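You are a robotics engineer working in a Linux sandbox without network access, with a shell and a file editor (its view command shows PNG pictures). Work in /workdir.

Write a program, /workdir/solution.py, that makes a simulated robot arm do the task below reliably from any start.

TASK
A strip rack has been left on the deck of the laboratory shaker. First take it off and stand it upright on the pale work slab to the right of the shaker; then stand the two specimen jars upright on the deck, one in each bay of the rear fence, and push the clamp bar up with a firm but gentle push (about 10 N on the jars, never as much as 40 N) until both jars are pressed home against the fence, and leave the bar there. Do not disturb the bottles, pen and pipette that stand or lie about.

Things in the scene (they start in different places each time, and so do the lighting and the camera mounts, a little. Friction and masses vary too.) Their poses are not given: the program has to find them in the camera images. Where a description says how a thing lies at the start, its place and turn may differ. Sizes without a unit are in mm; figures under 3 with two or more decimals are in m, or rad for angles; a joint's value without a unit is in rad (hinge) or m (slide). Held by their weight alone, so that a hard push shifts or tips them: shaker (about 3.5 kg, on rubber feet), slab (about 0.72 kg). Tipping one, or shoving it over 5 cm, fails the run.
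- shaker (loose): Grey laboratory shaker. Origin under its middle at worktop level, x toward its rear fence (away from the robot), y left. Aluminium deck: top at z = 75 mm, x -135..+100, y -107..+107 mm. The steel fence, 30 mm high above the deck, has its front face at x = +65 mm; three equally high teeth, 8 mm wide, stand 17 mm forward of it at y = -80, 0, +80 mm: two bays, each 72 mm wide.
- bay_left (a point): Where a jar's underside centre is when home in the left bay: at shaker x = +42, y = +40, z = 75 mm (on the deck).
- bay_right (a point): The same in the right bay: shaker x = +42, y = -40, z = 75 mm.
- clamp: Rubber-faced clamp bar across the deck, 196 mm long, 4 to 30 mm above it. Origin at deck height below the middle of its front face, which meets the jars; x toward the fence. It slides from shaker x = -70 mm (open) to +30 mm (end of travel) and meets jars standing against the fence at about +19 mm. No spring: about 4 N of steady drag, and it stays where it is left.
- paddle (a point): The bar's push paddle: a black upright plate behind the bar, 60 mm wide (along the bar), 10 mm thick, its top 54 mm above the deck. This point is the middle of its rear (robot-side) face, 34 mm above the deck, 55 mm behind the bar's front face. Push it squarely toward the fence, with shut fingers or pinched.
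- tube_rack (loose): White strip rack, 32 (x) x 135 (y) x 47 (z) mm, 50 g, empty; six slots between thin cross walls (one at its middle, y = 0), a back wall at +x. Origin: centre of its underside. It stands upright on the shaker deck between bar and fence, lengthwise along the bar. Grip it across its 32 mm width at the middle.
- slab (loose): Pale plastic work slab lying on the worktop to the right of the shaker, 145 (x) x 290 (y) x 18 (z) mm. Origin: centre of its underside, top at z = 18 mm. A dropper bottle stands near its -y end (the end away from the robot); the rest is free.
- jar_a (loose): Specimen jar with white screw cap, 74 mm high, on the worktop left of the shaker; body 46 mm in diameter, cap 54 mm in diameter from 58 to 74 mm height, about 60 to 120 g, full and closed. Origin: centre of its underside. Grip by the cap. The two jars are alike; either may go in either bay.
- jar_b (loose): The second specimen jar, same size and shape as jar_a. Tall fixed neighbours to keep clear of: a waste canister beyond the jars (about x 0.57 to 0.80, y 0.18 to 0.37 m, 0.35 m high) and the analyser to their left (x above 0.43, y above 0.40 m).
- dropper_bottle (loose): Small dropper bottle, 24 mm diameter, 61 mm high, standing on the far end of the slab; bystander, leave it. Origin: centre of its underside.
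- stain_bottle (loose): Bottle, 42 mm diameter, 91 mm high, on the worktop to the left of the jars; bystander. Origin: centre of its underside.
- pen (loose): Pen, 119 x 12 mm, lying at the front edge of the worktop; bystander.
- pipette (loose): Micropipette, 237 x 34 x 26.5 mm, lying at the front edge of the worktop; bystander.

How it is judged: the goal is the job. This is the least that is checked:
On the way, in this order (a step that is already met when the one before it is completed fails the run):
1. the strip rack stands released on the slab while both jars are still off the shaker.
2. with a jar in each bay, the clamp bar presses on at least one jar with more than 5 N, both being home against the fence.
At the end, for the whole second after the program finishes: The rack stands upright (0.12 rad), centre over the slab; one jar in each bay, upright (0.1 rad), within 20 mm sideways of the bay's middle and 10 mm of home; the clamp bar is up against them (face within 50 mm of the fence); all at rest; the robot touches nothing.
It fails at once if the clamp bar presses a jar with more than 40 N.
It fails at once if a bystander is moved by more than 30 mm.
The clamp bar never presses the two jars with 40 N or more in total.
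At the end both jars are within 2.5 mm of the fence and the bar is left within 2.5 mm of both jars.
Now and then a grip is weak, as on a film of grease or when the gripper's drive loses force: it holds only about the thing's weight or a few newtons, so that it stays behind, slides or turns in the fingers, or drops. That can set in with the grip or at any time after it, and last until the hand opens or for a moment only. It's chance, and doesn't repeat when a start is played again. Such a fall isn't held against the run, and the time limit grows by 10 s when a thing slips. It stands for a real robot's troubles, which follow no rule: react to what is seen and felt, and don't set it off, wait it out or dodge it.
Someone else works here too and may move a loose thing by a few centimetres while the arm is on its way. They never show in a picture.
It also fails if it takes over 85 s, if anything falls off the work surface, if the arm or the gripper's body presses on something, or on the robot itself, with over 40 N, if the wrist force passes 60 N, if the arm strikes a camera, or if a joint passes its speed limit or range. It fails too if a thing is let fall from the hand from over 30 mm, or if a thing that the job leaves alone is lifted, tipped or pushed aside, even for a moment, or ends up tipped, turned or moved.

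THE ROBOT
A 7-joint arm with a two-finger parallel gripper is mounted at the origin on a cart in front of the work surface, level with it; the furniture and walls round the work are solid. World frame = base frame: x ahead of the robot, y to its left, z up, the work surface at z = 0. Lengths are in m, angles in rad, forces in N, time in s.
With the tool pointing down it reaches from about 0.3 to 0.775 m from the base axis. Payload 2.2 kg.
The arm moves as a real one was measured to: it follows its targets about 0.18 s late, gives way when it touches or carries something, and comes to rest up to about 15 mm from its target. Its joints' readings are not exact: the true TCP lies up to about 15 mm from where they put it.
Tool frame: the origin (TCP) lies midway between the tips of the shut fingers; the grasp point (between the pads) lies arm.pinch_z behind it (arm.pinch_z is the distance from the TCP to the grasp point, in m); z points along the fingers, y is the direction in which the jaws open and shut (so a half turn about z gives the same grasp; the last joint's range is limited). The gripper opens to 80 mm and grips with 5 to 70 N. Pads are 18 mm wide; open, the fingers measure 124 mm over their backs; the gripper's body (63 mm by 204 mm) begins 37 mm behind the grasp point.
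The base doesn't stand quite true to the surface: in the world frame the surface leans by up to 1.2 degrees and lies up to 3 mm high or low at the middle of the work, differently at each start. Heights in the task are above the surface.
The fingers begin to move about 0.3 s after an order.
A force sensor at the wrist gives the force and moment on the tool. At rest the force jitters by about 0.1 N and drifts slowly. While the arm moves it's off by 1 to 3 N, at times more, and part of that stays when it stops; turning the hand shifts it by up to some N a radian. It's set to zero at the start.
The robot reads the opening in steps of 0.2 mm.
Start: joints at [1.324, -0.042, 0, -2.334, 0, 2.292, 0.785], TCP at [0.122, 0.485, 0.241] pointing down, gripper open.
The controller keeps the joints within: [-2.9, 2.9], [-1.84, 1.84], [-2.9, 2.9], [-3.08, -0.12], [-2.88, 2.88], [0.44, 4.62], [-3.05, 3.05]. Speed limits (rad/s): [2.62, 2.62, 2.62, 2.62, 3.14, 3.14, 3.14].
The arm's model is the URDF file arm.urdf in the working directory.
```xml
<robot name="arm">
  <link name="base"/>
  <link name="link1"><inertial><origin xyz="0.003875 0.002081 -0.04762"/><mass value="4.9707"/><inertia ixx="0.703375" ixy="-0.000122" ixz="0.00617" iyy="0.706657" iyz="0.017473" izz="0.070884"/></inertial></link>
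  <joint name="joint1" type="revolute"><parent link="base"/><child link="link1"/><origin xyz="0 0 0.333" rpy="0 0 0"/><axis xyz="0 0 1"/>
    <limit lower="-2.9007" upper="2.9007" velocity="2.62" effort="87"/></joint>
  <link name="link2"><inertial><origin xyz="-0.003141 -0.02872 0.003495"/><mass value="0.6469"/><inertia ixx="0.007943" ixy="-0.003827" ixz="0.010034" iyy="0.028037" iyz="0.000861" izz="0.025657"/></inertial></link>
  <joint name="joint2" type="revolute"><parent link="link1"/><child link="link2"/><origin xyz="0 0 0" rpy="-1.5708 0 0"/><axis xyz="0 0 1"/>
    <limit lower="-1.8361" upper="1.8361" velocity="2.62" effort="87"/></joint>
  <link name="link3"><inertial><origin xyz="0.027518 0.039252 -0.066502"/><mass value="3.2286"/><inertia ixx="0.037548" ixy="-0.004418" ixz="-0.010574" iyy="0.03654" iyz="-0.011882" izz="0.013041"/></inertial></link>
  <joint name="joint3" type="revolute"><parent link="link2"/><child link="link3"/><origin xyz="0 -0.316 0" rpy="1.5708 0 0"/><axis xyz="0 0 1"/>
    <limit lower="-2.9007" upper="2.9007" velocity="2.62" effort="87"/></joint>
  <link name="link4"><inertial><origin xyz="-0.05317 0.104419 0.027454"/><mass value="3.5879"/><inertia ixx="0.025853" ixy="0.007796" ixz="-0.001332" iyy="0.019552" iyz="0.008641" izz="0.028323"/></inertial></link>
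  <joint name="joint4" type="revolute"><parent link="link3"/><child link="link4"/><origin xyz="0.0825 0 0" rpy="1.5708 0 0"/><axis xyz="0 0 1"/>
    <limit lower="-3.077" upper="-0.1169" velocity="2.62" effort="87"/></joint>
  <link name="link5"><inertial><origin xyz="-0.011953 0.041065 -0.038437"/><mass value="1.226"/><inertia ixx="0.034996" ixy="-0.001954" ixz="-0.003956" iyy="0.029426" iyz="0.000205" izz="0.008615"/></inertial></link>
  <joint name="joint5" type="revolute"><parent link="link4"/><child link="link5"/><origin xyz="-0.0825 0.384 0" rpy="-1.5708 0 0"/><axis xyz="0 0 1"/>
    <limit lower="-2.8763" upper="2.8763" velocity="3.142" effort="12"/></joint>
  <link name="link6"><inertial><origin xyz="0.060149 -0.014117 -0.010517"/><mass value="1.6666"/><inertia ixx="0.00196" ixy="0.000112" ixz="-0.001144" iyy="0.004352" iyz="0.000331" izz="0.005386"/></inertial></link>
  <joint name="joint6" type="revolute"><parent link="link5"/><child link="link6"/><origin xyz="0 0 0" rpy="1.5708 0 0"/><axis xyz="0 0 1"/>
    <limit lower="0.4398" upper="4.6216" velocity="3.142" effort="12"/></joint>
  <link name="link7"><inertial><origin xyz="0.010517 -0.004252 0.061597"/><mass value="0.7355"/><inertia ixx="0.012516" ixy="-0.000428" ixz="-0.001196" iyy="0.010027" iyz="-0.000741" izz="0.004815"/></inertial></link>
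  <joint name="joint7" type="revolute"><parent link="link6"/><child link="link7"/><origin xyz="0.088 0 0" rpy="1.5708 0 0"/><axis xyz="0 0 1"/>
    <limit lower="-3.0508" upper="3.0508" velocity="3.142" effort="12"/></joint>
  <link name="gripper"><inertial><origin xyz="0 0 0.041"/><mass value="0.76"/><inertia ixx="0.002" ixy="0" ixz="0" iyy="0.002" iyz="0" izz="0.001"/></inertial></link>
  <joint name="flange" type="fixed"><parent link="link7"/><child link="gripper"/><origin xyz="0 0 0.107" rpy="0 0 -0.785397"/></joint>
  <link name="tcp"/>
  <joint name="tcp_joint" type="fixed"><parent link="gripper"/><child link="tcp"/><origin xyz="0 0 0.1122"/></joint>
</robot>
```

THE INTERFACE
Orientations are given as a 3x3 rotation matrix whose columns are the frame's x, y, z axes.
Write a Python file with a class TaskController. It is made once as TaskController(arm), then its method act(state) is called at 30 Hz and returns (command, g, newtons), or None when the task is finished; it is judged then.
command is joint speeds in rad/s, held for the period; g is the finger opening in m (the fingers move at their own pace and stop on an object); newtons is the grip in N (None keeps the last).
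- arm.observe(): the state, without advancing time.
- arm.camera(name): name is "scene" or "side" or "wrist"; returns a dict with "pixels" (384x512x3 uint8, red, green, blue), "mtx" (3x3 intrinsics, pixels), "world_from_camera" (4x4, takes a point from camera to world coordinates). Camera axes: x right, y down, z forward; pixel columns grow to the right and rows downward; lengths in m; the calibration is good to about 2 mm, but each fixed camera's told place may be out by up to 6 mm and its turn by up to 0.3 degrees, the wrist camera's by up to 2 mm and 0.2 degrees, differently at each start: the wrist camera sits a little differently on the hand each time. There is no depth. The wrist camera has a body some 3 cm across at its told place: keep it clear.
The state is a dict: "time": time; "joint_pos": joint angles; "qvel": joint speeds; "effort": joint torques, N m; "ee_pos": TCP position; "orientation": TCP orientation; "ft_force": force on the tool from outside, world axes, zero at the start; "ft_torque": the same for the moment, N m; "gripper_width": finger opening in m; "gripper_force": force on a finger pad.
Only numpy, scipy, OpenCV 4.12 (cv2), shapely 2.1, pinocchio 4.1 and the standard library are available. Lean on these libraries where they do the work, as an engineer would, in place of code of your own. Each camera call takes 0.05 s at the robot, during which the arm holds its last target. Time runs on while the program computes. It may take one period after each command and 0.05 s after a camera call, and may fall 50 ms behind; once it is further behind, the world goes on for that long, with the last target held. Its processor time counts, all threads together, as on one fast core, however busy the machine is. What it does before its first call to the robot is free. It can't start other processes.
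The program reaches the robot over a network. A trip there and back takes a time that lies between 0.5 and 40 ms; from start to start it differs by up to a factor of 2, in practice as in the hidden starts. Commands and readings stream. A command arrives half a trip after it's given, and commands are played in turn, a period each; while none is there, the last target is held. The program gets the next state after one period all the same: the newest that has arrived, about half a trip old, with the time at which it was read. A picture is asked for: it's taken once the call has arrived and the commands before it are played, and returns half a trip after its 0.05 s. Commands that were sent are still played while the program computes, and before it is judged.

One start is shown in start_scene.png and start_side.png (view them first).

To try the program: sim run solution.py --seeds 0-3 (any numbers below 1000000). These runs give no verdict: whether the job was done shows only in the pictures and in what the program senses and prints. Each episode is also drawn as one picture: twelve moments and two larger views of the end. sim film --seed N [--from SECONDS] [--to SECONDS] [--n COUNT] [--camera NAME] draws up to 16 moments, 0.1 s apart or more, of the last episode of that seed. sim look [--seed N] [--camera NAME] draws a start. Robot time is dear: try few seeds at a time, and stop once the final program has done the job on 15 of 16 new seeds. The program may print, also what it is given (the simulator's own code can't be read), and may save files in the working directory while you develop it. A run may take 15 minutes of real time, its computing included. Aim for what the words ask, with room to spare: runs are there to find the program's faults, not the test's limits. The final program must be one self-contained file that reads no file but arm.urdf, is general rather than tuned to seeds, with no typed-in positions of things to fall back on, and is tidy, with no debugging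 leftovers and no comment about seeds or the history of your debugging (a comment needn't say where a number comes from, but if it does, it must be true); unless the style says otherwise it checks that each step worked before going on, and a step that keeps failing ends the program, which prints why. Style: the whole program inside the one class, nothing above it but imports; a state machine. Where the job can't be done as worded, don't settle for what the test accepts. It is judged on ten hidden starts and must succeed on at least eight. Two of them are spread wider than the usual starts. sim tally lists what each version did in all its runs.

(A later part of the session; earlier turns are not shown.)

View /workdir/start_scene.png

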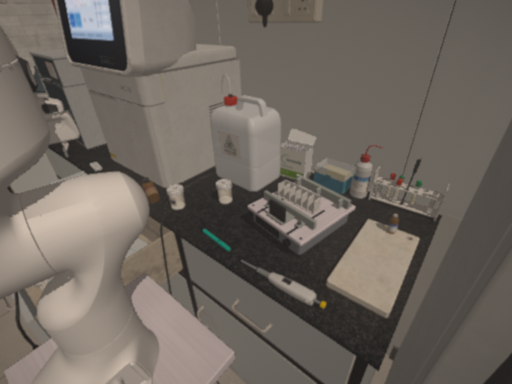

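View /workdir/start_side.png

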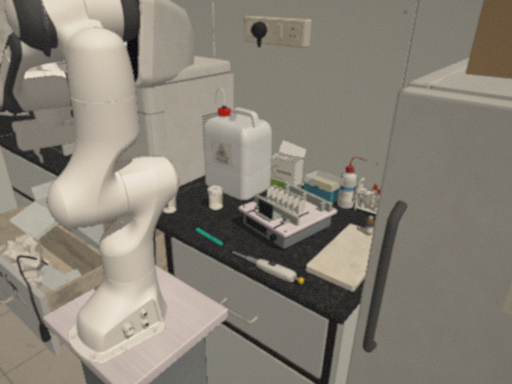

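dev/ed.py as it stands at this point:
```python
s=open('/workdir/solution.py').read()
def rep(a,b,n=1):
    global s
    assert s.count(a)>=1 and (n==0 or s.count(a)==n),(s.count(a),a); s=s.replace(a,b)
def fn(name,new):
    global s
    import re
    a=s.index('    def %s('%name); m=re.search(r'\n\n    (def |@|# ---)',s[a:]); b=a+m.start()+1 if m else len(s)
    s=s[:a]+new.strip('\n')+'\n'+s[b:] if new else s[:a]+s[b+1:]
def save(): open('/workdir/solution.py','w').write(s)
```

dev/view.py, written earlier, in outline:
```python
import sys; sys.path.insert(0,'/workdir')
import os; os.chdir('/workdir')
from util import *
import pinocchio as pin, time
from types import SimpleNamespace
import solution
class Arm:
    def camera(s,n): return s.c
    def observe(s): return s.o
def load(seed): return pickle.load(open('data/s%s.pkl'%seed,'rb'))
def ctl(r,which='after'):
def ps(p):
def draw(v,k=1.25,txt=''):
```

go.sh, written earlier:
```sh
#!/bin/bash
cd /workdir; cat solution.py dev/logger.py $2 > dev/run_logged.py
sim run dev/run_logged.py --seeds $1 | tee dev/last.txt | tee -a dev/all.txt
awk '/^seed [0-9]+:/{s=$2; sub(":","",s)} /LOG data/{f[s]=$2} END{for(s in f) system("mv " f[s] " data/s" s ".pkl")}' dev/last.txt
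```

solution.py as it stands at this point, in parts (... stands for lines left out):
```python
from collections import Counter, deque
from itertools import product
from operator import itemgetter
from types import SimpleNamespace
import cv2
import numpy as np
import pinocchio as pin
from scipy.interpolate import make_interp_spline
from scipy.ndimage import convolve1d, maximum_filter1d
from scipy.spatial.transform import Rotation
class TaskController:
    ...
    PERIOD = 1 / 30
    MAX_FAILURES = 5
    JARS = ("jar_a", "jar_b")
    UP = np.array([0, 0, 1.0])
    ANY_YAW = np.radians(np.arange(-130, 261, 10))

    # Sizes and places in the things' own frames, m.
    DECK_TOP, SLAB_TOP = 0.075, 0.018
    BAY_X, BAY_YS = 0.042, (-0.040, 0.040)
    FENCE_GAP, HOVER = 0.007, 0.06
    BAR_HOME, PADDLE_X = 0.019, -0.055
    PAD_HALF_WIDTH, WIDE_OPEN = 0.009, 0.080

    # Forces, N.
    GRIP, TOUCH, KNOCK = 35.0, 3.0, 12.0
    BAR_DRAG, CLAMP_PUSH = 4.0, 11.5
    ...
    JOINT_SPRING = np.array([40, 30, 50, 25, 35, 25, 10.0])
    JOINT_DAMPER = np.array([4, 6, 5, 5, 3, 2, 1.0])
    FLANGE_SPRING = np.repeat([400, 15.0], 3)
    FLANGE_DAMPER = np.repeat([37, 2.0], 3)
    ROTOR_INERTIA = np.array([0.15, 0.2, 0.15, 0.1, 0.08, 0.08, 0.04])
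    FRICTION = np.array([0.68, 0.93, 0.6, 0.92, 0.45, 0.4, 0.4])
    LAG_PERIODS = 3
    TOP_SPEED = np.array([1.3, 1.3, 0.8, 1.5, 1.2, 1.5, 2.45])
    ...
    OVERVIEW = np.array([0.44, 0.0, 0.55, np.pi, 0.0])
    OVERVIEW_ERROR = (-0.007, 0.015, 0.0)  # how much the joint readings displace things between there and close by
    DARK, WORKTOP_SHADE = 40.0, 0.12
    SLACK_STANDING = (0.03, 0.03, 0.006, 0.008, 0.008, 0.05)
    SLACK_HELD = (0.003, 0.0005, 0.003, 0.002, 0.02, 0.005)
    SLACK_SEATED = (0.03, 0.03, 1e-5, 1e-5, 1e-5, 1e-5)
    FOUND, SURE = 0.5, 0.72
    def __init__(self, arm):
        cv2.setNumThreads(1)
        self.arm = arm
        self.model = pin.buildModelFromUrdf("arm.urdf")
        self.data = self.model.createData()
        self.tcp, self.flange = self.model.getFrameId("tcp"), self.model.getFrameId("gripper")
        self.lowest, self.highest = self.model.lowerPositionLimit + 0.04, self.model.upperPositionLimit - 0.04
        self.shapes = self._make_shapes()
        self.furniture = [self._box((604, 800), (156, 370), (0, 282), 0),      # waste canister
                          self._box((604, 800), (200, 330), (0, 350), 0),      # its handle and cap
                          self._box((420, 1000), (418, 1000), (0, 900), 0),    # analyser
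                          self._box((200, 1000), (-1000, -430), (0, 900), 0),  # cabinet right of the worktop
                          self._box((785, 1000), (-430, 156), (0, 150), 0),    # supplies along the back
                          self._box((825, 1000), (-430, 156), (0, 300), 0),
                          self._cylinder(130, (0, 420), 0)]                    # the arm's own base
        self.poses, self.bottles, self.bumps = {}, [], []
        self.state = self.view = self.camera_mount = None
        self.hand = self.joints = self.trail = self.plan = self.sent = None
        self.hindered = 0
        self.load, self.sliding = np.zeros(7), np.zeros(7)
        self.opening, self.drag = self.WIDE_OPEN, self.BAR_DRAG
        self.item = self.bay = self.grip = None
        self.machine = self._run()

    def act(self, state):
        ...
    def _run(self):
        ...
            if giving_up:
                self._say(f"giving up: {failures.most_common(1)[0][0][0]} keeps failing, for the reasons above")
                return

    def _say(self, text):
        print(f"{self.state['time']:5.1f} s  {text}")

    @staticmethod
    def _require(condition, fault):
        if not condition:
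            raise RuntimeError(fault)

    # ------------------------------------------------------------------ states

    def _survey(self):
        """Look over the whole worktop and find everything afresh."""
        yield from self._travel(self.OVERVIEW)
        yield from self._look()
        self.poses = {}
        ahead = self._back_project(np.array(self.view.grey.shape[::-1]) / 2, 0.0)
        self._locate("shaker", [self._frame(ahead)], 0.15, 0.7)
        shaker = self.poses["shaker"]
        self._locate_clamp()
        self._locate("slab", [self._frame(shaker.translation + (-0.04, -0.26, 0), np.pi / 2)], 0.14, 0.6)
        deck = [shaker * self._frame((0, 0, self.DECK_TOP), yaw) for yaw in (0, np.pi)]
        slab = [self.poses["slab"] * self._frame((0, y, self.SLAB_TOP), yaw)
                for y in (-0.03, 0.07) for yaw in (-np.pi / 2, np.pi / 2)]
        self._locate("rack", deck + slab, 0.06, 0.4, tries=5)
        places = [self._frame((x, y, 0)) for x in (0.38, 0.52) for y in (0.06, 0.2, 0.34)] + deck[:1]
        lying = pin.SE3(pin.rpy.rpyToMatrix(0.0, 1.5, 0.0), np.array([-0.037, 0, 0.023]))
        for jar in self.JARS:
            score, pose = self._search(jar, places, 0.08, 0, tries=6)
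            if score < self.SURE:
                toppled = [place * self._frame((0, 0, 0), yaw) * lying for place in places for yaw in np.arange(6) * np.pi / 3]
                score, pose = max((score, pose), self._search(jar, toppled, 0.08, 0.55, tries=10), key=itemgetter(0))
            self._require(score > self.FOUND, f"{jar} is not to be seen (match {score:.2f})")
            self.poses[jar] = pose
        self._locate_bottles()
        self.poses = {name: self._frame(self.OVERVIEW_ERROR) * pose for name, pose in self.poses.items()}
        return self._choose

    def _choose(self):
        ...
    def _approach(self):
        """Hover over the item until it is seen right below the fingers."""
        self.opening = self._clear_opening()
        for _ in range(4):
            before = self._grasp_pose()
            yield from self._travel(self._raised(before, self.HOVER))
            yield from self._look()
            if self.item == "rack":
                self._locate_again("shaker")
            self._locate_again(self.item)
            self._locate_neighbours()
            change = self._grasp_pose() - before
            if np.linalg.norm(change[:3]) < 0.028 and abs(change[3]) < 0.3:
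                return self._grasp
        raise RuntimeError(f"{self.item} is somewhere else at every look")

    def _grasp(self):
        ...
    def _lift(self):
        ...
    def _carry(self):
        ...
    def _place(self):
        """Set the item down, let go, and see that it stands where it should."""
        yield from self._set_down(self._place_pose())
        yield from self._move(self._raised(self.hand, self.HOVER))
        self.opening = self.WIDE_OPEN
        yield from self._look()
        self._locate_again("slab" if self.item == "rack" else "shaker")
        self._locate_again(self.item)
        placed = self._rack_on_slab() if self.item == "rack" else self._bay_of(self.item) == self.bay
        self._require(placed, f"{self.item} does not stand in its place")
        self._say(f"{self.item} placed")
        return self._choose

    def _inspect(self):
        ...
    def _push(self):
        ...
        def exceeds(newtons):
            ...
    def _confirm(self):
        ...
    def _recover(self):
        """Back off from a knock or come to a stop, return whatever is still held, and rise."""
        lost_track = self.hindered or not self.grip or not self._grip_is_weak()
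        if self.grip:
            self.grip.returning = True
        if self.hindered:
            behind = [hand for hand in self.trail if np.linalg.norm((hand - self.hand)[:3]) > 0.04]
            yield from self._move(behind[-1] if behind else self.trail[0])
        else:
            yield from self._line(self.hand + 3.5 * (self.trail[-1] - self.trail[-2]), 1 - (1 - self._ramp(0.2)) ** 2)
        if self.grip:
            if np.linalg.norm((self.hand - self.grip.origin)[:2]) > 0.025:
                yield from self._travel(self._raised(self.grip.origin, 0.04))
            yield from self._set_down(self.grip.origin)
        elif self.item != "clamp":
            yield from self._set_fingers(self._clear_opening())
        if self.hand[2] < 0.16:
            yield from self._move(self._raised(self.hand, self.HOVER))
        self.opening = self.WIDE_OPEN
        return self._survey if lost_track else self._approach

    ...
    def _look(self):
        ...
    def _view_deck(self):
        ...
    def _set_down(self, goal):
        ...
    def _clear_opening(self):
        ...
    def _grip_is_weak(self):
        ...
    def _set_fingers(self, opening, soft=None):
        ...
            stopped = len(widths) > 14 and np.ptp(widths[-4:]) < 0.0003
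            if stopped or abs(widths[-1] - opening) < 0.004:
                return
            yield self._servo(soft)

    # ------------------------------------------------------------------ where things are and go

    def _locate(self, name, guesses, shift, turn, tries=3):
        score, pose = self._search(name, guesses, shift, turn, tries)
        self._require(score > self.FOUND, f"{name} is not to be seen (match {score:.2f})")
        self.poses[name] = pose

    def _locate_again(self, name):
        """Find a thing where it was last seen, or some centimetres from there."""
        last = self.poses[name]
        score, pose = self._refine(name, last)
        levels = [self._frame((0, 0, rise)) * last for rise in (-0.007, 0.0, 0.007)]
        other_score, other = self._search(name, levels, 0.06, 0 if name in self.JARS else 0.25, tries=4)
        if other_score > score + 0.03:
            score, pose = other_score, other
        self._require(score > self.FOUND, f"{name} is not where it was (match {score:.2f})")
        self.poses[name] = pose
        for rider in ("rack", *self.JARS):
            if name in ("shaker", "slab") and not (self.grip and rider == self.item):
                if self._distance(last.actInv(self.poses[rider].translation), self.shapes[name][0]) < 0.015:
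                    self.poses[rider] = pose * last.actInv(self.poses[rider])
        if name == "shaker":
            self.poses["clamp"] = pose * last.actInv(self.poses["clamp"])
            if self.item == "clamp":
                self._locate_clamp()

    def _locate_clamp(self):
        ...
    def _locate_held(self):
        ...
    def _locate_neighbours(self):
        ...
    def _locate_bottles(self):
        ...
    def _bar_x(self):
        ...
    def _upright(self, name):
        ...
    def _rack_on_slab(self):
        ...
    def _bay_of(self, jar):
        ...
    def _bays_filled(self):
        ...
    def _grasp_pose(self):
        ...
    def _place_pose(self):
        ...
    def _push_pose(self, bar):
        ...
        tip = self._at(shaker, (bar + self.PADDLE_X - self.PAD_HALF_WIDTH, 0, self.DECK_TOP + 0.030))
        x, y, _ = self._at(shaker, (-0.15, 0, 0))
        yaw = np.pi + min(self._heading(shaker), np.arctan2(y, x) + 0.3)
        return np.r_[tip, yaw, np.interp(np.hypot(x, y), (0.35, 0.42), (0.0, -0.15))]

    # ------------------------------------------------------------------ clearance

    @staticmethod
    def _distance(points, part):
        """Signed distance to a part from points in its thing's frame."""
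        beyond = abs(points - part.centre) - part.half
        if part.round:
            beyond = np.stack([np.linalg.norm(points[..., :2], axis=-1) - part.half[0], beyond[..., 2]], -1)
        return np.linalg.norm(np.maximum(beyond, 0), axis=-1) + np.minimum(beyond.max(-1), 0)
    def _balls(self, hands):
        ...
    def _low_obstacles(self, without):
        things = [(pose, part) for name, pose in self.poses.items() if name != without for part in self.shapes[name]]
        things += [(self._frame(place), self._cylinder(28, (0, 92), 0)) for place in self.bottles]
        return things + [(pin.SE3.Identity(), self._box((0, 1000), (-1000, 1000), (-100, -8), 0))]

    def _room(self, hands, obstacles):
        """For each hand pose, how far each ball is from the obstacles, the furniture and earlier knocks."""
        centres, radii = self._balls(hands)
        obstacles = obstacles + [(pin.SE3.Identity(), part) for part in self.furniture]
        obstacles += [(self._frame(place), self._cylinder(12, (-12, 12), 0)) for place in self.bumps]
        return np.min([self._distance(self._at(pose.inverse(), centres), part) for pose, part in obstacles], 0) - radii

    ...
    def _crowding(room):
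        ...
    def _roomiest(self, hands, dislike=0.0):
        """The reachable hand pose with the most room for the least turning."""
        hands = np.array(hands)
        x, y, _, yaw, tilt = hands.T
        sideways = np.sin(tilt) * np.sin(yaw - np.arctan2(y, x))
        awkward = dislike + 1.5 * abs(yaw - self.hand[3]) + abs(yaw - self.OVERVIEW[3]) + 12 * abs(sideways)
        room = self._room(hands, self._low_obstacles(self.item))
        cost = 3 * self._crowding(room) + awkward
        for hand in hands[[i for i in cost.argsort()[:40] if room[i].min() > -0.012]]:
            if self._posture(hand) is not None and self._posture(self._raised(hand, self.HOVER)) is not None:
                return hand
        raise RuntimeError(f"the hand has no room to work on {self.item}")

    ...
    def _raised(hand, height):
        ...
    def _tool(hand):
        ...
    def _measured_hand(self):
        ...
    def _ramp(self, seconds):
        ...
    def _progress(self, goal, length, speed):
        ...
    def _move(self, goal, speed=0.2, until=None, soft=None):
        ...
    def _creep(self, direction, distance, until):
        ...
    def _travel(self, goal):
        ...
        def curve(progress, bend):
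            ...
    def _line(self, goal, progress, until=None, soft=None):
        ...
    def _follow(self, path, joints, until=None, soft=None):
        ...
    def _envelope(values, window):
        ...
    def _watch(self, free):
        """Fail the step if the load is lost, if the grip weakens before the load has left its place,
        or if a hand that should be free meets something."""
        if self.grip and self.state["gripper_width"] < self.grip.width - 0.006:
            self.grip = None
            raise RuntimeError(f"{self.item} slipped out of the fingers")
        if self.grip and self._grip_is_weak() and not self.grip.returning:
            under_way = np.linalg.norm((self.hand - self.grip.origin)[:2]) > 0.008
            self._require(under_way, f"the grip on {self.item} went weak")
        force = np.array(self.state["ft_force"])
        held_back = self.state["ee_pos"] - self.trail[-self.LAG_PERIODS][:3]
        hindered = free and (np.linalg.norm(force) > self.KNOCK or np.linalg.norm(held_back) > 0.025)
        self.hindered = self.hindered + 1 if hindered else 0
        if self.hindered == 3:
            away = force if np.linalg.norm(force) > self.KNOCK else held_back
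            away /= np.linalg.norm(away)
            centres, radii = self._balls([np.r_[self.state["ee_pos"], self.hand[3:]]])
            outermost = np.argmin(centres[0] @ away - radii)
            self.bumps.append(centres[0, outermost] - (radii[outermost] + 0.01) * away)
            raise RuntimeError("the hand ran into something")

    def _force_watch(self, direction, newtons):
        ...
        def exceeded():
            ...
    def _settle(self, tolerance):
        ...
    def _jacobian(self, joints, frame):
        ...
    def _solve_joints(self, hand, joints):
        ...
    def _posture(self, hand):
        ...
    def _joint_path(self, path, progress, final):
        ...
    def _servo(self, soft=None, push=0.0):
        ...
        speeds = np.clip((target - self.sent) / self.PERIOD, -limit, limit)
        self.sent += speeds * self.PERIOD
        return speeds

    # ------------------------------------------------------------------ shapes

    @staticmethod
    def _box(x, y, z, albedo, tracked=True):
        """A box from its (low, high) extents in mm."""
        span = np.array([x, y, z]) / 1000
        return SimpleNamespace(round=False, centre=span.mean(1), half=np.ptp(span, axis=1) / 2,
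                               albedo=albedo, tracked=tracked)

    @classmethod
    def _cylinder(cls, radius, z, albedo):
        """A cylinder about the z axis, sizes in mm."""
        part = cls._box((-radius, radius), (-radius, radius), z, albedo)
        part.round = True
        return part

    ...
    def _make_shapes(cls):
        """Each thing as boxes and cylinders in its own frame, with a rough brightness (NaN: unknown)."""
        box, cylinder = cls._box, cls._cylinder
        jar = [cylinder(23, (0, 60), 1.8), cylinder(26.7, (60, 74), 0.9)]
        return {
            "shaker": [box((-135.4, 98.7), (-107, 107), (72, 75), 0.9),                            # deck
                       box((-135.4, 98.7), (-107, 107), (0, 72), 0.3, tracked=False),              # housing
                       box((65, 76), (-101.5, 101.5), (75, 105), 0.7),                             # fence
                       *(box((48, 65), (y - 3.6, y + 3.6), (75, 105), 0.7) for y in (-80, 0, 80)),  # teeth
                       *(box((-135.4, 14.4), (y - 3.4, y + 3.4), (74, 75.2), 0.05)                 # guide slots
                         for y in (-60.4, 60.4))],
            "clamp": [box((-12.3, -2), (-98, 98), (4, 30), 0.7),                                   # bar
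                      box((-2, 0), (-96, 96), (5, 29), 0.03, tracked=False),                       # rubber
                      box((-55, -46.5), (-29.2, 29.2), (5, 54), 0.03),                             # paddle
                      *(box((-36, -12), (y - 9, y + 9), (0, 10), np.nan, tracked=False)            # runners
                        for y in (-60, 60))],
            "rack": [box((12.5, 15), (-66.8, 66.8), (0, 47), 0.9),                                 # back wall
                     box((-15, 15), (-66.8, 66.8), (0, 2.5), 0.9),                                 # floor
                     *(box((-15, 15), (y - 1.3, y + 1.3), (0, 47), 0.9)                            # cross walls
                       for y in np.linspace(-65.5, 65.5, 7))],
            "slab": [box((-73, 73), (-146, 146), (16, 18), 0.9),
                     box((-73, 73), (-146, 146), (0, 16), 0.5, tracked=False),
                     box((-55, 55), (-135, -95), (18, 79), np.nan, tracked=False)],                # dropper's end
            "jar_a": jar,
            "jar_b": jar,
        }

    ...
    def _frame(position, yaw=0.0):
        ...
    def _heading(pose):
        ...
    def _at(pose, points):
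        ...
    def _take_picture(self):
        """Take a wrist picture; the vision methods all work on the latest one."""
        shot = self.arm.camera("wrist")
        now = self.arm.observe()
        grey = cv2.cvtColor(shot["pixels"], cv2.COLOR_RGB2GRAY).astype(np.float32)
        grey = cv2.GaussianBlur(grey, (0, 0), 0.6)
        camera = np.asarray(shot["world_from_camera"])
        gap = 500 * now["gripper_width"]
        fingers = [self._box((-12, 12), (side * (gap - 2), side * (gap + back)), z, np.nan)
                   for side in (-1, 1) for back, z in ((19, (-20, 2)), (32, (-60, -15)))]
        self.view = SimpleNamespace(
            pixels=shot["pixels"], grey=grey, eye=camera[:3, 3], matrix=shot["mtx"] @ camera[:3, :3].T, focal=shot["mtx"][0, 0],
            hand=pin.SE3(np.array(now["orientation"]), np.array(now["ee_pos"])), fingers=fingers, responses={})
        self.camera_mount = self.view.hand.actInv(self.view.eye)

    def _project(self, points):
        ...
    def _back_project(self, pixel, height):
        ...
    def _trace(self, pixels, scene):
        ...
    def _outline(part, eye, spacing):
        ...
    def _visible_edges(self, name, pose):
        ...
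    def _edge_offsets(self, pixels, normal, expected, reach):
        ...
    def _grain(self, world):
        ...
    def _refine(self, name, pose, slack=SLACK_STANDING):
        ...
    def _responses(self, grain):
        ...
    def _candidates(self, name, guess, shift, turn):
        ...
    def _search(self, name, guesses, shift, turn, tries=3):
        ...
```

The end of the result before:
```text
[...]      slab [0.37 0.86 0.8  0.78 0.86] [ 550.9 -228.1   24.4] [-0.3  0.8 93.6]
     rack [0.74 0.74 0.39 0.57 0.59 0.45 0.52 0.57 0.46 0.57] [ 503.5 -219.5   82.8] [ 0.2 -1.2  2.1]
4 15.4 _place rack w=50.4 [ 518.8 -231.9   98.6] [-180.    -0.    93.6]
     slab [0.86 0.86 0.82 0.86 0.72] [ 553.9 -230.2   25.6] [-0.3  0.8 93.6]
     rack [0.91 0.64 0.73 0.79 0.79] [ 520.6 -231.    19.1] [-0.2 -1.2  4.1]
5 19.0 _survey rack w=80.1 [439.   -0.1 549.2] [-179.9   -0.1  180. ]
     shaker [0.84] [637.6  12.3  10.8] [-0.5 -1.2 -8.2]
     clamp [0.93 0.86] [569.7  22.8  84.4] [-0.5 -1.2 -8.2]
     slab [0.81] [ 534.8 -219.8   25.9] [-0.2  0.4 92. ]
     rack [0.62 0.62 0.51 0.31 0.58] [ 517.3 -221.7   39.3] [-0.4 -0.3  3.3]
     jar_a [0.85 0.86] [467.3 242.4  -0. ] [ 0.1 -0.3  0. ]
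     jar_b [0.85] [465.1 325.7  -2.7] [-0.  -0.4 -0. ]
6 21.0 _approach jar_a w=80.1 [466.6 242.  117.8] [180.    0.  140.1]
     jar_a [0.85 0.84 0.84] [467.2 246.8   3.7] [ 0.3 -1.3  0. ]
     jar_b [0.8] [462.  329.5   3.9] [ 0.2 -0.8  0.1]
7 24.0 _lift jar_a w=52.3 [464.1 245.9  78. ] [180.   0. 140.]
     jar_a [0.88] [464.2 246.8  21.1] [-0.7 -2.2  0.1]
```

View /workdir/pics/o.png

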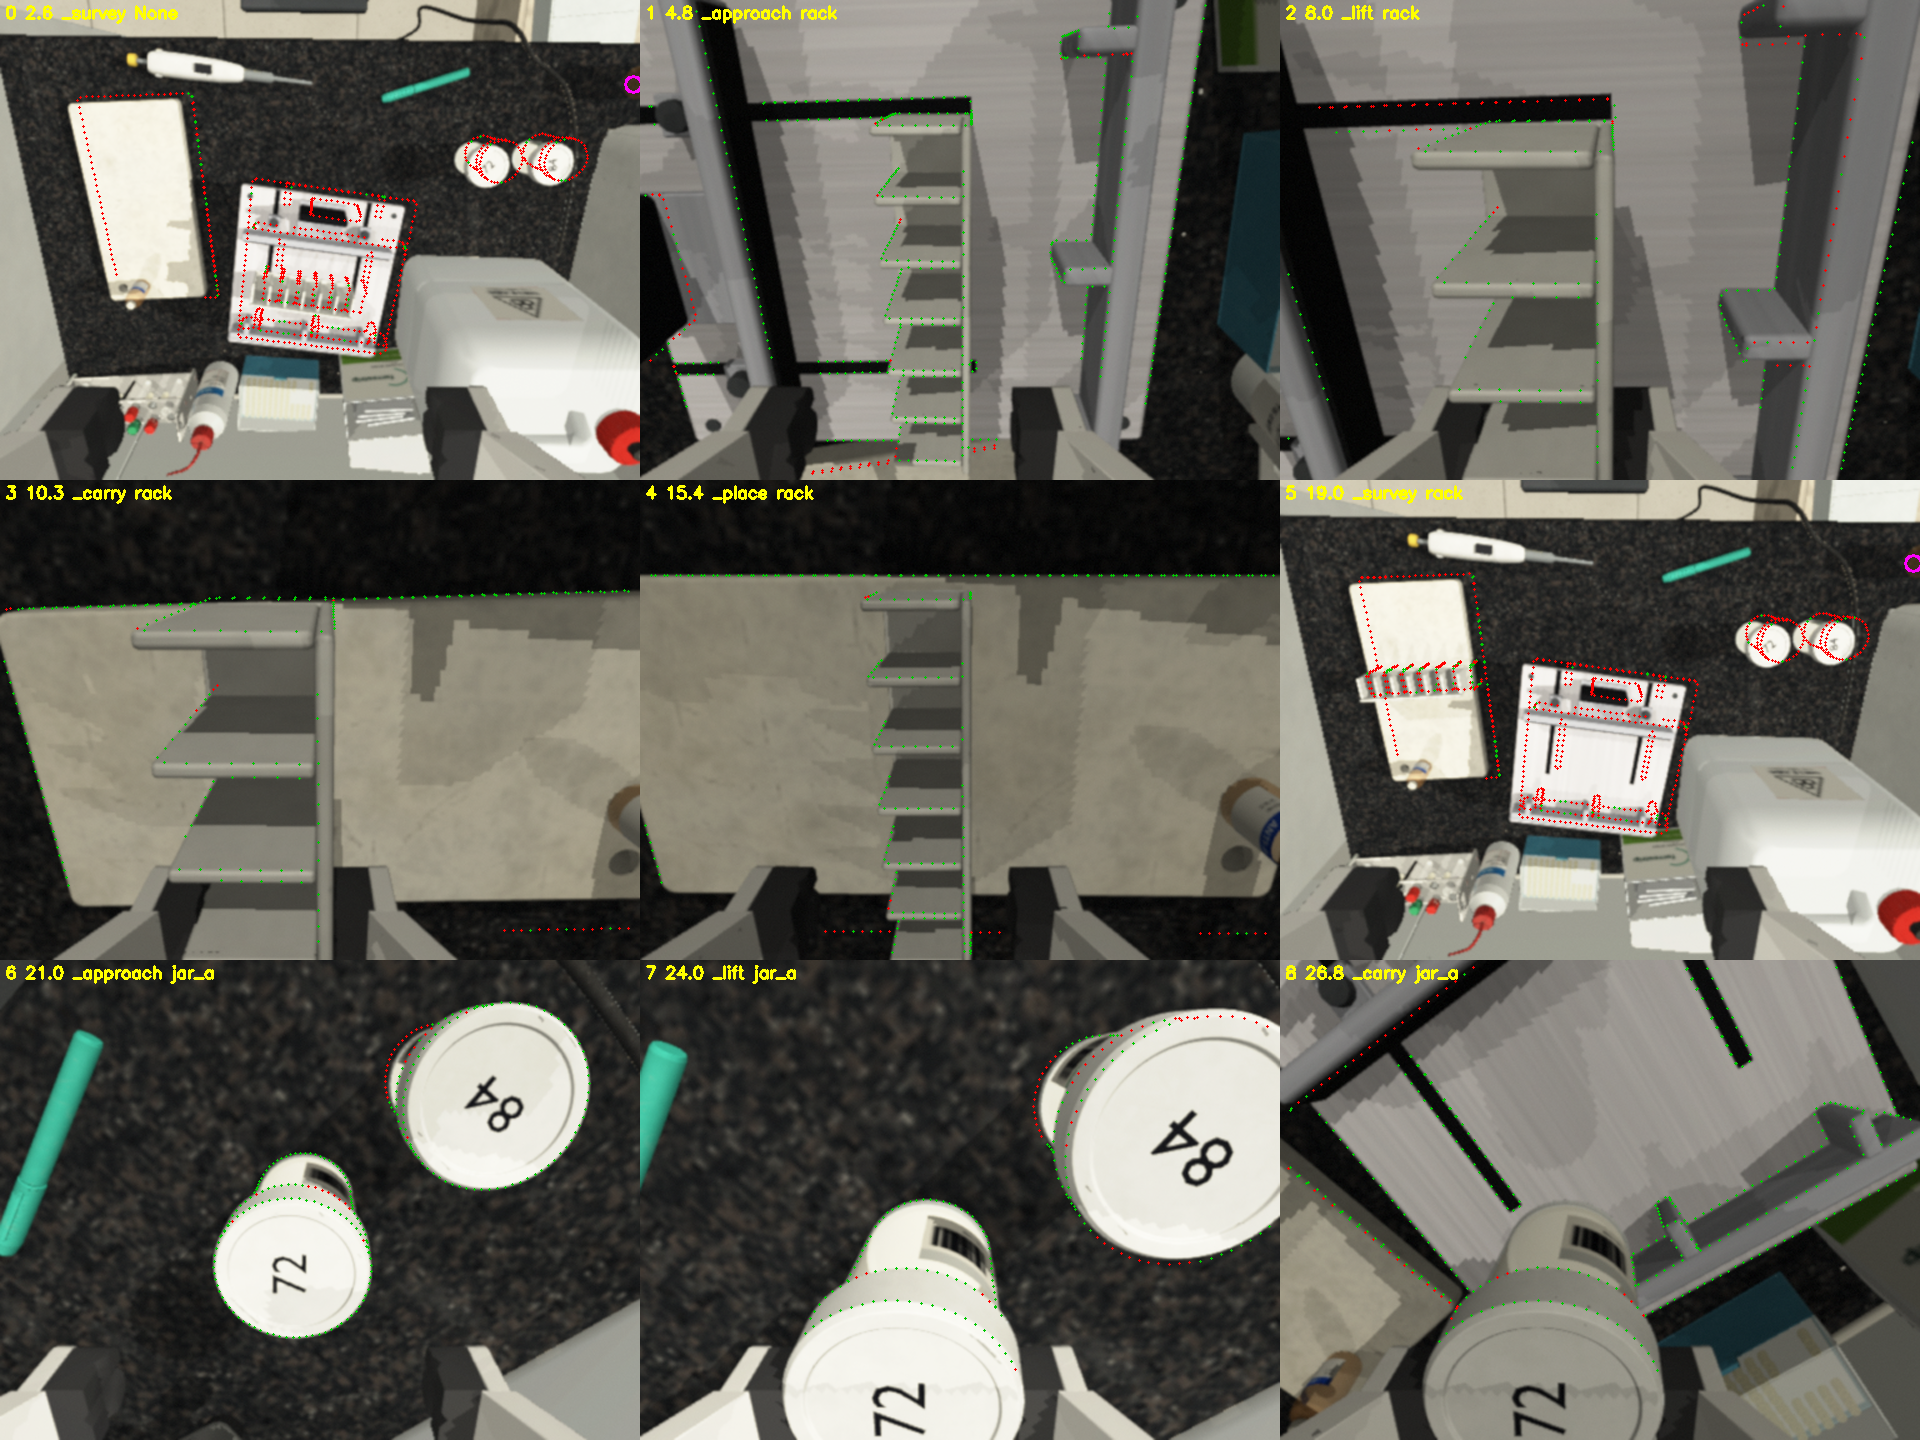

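```bash
cd /workdir/dev; python3 - <<'E'
import ed
from ed import *
rep('''(0, 16), 0.5, tracked=False),
                     box((-55, 55), (-135, -95), (18, 79), np.nan, tracked=False)],                # dropper's end
''','''(0, 16), 0.5, tracked=False)],
''')
rep('''        return things + [(pin.SE3.Identity(), self._box((0, 1000), (-1000, 1000), (-100, -8), 0))]''','''        dropper_end = self._box((-55, 55), (-135, -95), (18, 79))
        things += [(pose, dropper_end) for name, pose in self.poses.items() if name == "slab"]
        worktop = self._box((0, 1000), (-1000, 1000), (-100, -8))
        return things + [(pin.SE3.Identity(), worktop)]''')
rep("def _box(x, y, z, albedo, tracked=True)","def _box(x, y, z, albedo=np.nan, tracked=True)")
rep("def _cylinder(cls, radius, z, albedo)","def _cylinder(cls, radius, z, albedo=np.nan)")
rep("(0, 92), 0)","(0, 92))"); rep("(-12, 12), 0)","(-12, 12))"); rep(", z, np.nan)",", z)"); rep("(0, 10), np.nan, tracked=False)        ","(0, 10), tracked=False)                ")
a=ed.s.index('        self.furniture = ['); b=ed.s.index('        self.poses, self.bottles')
ed.s=ed.s[:a]+ed.s[a:b].replace("), 0)","))")+ed.s[b:]
rep("self._frame(shaker.translation + (-0.04, -0.26, 0), np.pi / 2)","self._frame(shaker.translation * (1, 1, 0) + (-0.04, -0.24, 0), np.pi / 2)")
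rep("np.pi / 2)], 0.14, 0.6)","np.pi / 2)], 0.18, 0.6)")
rep('''        yield from self._travel(self.OVERVIEW)
''','''        aside = (0, -1, 1)[self.poor_surveys % 3]
        self.poor_surveys += 1
        yield from self._travel(self.OVERVIEW + (0.03 * aside, 0.04 * aside, 0, -0.15 * abs(aside), 0))
''')
rep('''in self.poses.items()}
        return self._choose''','''in self.poses.items()}
        self.poor_surveys = 0
        return self._choose''')
rep("        self.hindered = 0\n","        self.hindered = self.poor_surveys = 0\n")
rep('self._locate("rack", deck + slab, 0.06, 0.4, tries=5)','self._locate("rack", deck + slab, 0.06, 0.4, tries=6, least=0.38)')
rep("def _locate(self, name, guesses, shift, turn, tries=3):","def _locate(self, name, guesses, shift, turn, tries=3, least=FOUND):")
rep('''self._require(score > self.FOUND, f"{name} is not to''','''self._require(score > least, f"{name} is not to''')
rep('''        other_score, other = self._search(name, levels,''','''        if name == "rack":
            levels.append(last * self._frame((0, 0, 0), np.pi))
        other_score, other = self._search(name, levels,''')
ed.s=ed.s.replace("levels","guesses")
rep("    FENCE_GAP, HOVER = 0.007, 0.06","    FENCE_GAP = 0.007")
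rep("self._raised(before, self.HOVER)","self._hovering(before)")
rep("self._raised(self.hand, self.HOVER)","self._hovering(self.hand)",2)
rep("self._raised(hand, self.HOVER)","self._hovering(hand)")
rep('''    @staticmethod
    def _tool(''','''    def _hovering(self, hand):
        """A grip pose raised until the whole item is in view."""
        return self._raised(hand, 0.085 if self.item == "rack" else 0.06)

    @staticmethod
    def _tool(''')
rep('''            under_way = np.linalg.norm((self.hand - self.grip.origin)[:2]) > 0.008
            self._require(under_way, f"the grip on {self.item} went weak")
''','''            at_origin = np.linalg.norm((self.hand - self.grip.origin)[:2]) < 0.012
            to_shaker = self._distance(self.poses["shaker"].actInv(self.hand[:3] * (1, 1, 0)), self.shapes["shaker"][1])
            over_worktop = self.item in self.JARS and to_shaker > 0.075
            self._require(not (at_origin or over_worktop), f"the grip on {self.item} went weak")
''')
rep('''        """Fail the step if the load is lost, if the grip weakens before the load has left its place,
        or if a hand that should be free meets something."""''','''        """Fail the step if the load is lost, or if a hand that should be free meets something.

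        A weak grip fails it too while the load is over level ground. Further on, carrying on is safer than stopping.
        """''')
save()
E
cat > t4.py <<'E'
from view import *
import glob
I=[]
for f in sorted(glob.glob('data/s[0-9]*.pkl')):
    L,S,M=pickle.load(open(f,'rb')); r=S[0]
    v=ctl(r,'before'); v._travel=lambda *a:iter(()); v._look=lambda:iter(()); t=time.time(); list(v._survey()); t=time.time()-t
    c=[r for r in S if r['where']=='_carry'][0]; w=ctl(c,'before'); w.poses['slab']=v.poses['slab']; w.grip=SimpleNamespace(width=.03,offset=pin.SE3(c['held'])); w._locate_held(); w._locate_again('slab')
    print(f,'%.2f'%t,ps(v.poses['slab']),ps(w.poses['slab']))
    I.append(cv2.resize([r for r in S if r['where']=='_lift'][0]['c']['pixels'][...,::-1],None,fx=.5,fy=.5))
sheet(I,7)
E
python3 t4.py
cat > inj.py <<'E'
_B2=TaskController
class TaskController(_B2):
    def act(s,st):
        r=super().act(st)
        if r is None: return r
        if s.grip and s.item.startswith(WHAT) and not hasattr(s,'g0'): s.g0=s.grip; s.t0=st['time']
        if s.grip and getattr(s,'g0',None) is s.grip and st['time']>s.t0+WHEN:
            s.grip.returning=True
            if st['time']<s.t0+WHEN+.2: return r[0],s.grip.width+.004,r[2]
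        return r
E
for a in "21 jar 1.45" "22 jar 1.85" "23 rack 1.6" "24 jar 2.2"; do set -- $a; (echo "WHAT,WHEN='$2',$3"; cat inj.py) > inj_x.py; ./go.sh $1 dev/inj_x.py | grep -v LOG; done
```

View /workdir/pics/o.png

```text
data/s1.pkl 0.26 [ 509.7 -313.7   13.9] [-0.2  0.5 88.9] [ 509.3 -316.1    6. ] [ 0.3  0.4 90.3]
data/s10.pkl 0.22 [ 550.8 -266.6   10.8] [-0.3  0.3 90. ] [ 546.6 -267.7    3.5] [-0.2  0.3 91.3]
data/s11.pkl 0.29 [ 571.9 -277.5   21.3] [ 0.3  1.2 90. ] [ 579.  -290.8   10.6] [ 0.3  1.4 91.6]
data/s12.pkl 0.22 [ 520.1 -285.8   19.3] [-0.6  0.7 89.3] [ 522.4 -287.6   12.4] [-0.7  0.9 91. ]
data/s13.pkl 0.21 [ 599.1 -294.9   11.7] [-0.4  0.2 89.7] [ 600.2 -298.7    4.7] [-0.3  0.3 90.6]
data/s14.pkl 0.21 [ 565.3 -301.4   20. ] [-0.8  0.5 86.1] [ 568.1 -305.5   11.6] [-0.8  0.7 87.9]
data/s15.pkl 0.24 [ 596.6 -311.8   10.9] [-0.9 -0.1 89.4] [ 593.5 -312.8   -0.4] [-0.8 -0.1 91. ]
data/s16.pkl 0.22 [ 508.4 -303.7   19.8] [-0.3  0.8 91.1] [ 507.5 -308.2   13.3] [-0.2  0.9 92.4]
data/s2.pkl 0.23 [ 564.3 -261.7   16.1] [ 0.2  1.  87.7] [ 562.7 -257.5   16.1] [ 0.2  1.  89. ]
data/s20.pkl 0.55 [ 589.2 -250.9   21.2] [-0.9  0.3 89. ] [ 591.7 -252.6   15. ] [-0.9  0.4 90.6]
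data/s3.pkl 0.39 [ 599.5 -305.4   15.7] [-0.9  0.2 90.4] [ 598.8 -309.4    3.4] [-1.6  0.1 92.3]
data/s38.pkl 0.42 [ 554.  -273.5   21.7] [-0.7  0.4 88.3] [ 557.3 -278.7   14.6] [-0.7  0.6 89.8]
data/s4.pkl 0.24 [ 546.5 -305.    17.7] [-0.2  0.8 88.8] [ 547.1 -308.6    8. ] [ 0.   0.7 90.3]
data/s40.pkl 0.21 [ 566.  -233.3   15.7] [-0.3  0.7 90.6] [ 562.6 -234.3    8.3] [-0.1  0.7 91.6]
data/s5.pkl 0.23 [ 597.4 -252.8    6.6] [-0.6 -0.1 88.6] [ 600.  -254.3   -1.3] [-0.6  0.  90.1]
data/s52.pkl 0.24 [ 536.1 -229.6    8.7] [-0.4  0.1 92.1] [ 536.1 -231.     4.1] [-0.3  0.4 93.6]
data/s6.pkl 0.20 [ 589.1 -280.2   17. ] [-0.4  0.5 86.1] [ 587.  -284.     7.5] [-0.   0.4 87.4]
data/s7.pkl 0.23 [ 530.  -271.9    9. ] [-0.7 -0.1 91.1] [ 526.6 -275.     0.8] [-1.1 -0.1 92.8]
data/s8.pkl 0.25 [ 494.2 -286.2   12.7] [-0.3  0.5 86.9] [ 492.6 -290.4    6.1] [-0.4  0.5 88.5]
data/s9.pkl 0.26 [ 617.1 -308.4   15.8] [-0.2  0.8 89.3] [ 617.1 -312.4    7.9] [-0.1  0.9 90.5]
seed 21: ran (71.41 s, 2.67 s of it while the program computed)
  peaks (forces smoothed over 0.04 s; joint_speed as a share of its limit): {'wrist_N': 15.37, 'joint_speed': 0.73}
  printed:
     13.6 s  rack placed
     19.8 s  (dev) weak grip felt
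     20.1 s  carry failed: jar_b slipped out of the fingers
     28.4 s  grasp failed: the hand ran into something
     46.6 s  jar_b placed
     59.3 s  jar_a placed
     68.0 s  bar pressed with 11.1 N beyond its drag of 4.2 N
     69.8 s  done: both jars stand in their bays, the bar is 0.4 mm from home
seed 21 drawn, picture: /workdir/pics/film_72_21.png
1 run
seed 22: ran (63.21 s, 1.95 s of it while the program computed)
  peaks (forces smoothed over 0.04 s; joint_speed as a share of its limit): {'wrist_N': 15.76, 'joint_speed': 0.73}
  printed:
     13.7 s  rack placed
     20.2 s  (dev) weak grip felt
     20.5 s  carry failed: jar_b slipped out of the fingers
     37.9 s  jar_b placed
     50.8 s  jar_a placed
     59.9 s  bar pressed with 11.2 N beyond its drag of 4.9 N
     61.6 s  done: both jars stand in their bays, the bar is 0.3 mm from home
seed 22 drawn, picture: /workdir/pics/film_73_22.png
1 run
seed 23: ran (62.67 s, 3.12 s of it while the program computed)
  peaks (forces smoothed over 0.04 s; joint_speed as a share of its limit): {'wrist_N': 15.22, 'joint_speed': 0.73}; upsets: ['jar_a was moved 27 mm at 27.2 s']
  printed:
      9.0 s  (dev) weak grip felt
      9.3 s  carry failed: rack slipped out of the fingers
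     25.9 s  rack placed
     37.7 s  jar_b placed
     50.2 s  jar_a placed
     59.3 s  bar pressed with 11.1 N beyond its drag of 3.9 N
     61.1 s  done: both jars stand in their bays, the bar is 0.3 mm from home
seed 23 drawn, picture: /workdir/pics/film_74_23.png
1 run
seed 24: ran (59.08 s, 2.17 s of it while the program computed)
  peaks (forces smoothed over 0.04 s; joint_speed as a share of its limit): {'wrist_N': 15.65, 'joint_speed': 0.73}; upsets: ['jar_a was moved 35 mm at 5.2 s']
  printed:
     13.8 s  rack placed
     21.9 s  (dev) weak grip felt
     22.2 s  carry failed: jar_b slipped out of the fingers
     36.7 s  jar_a placed
     46.8 s  jar_b placed
     55.8 s  bar pressed with 11.2 N beyond its drag of 4.3 N
     57.6 s  done: both jars stand in their bays, the bar is 0.9 mm from home
seed 24 drawn, picture: /workdir/pics/film_75_24.png
1 run
```

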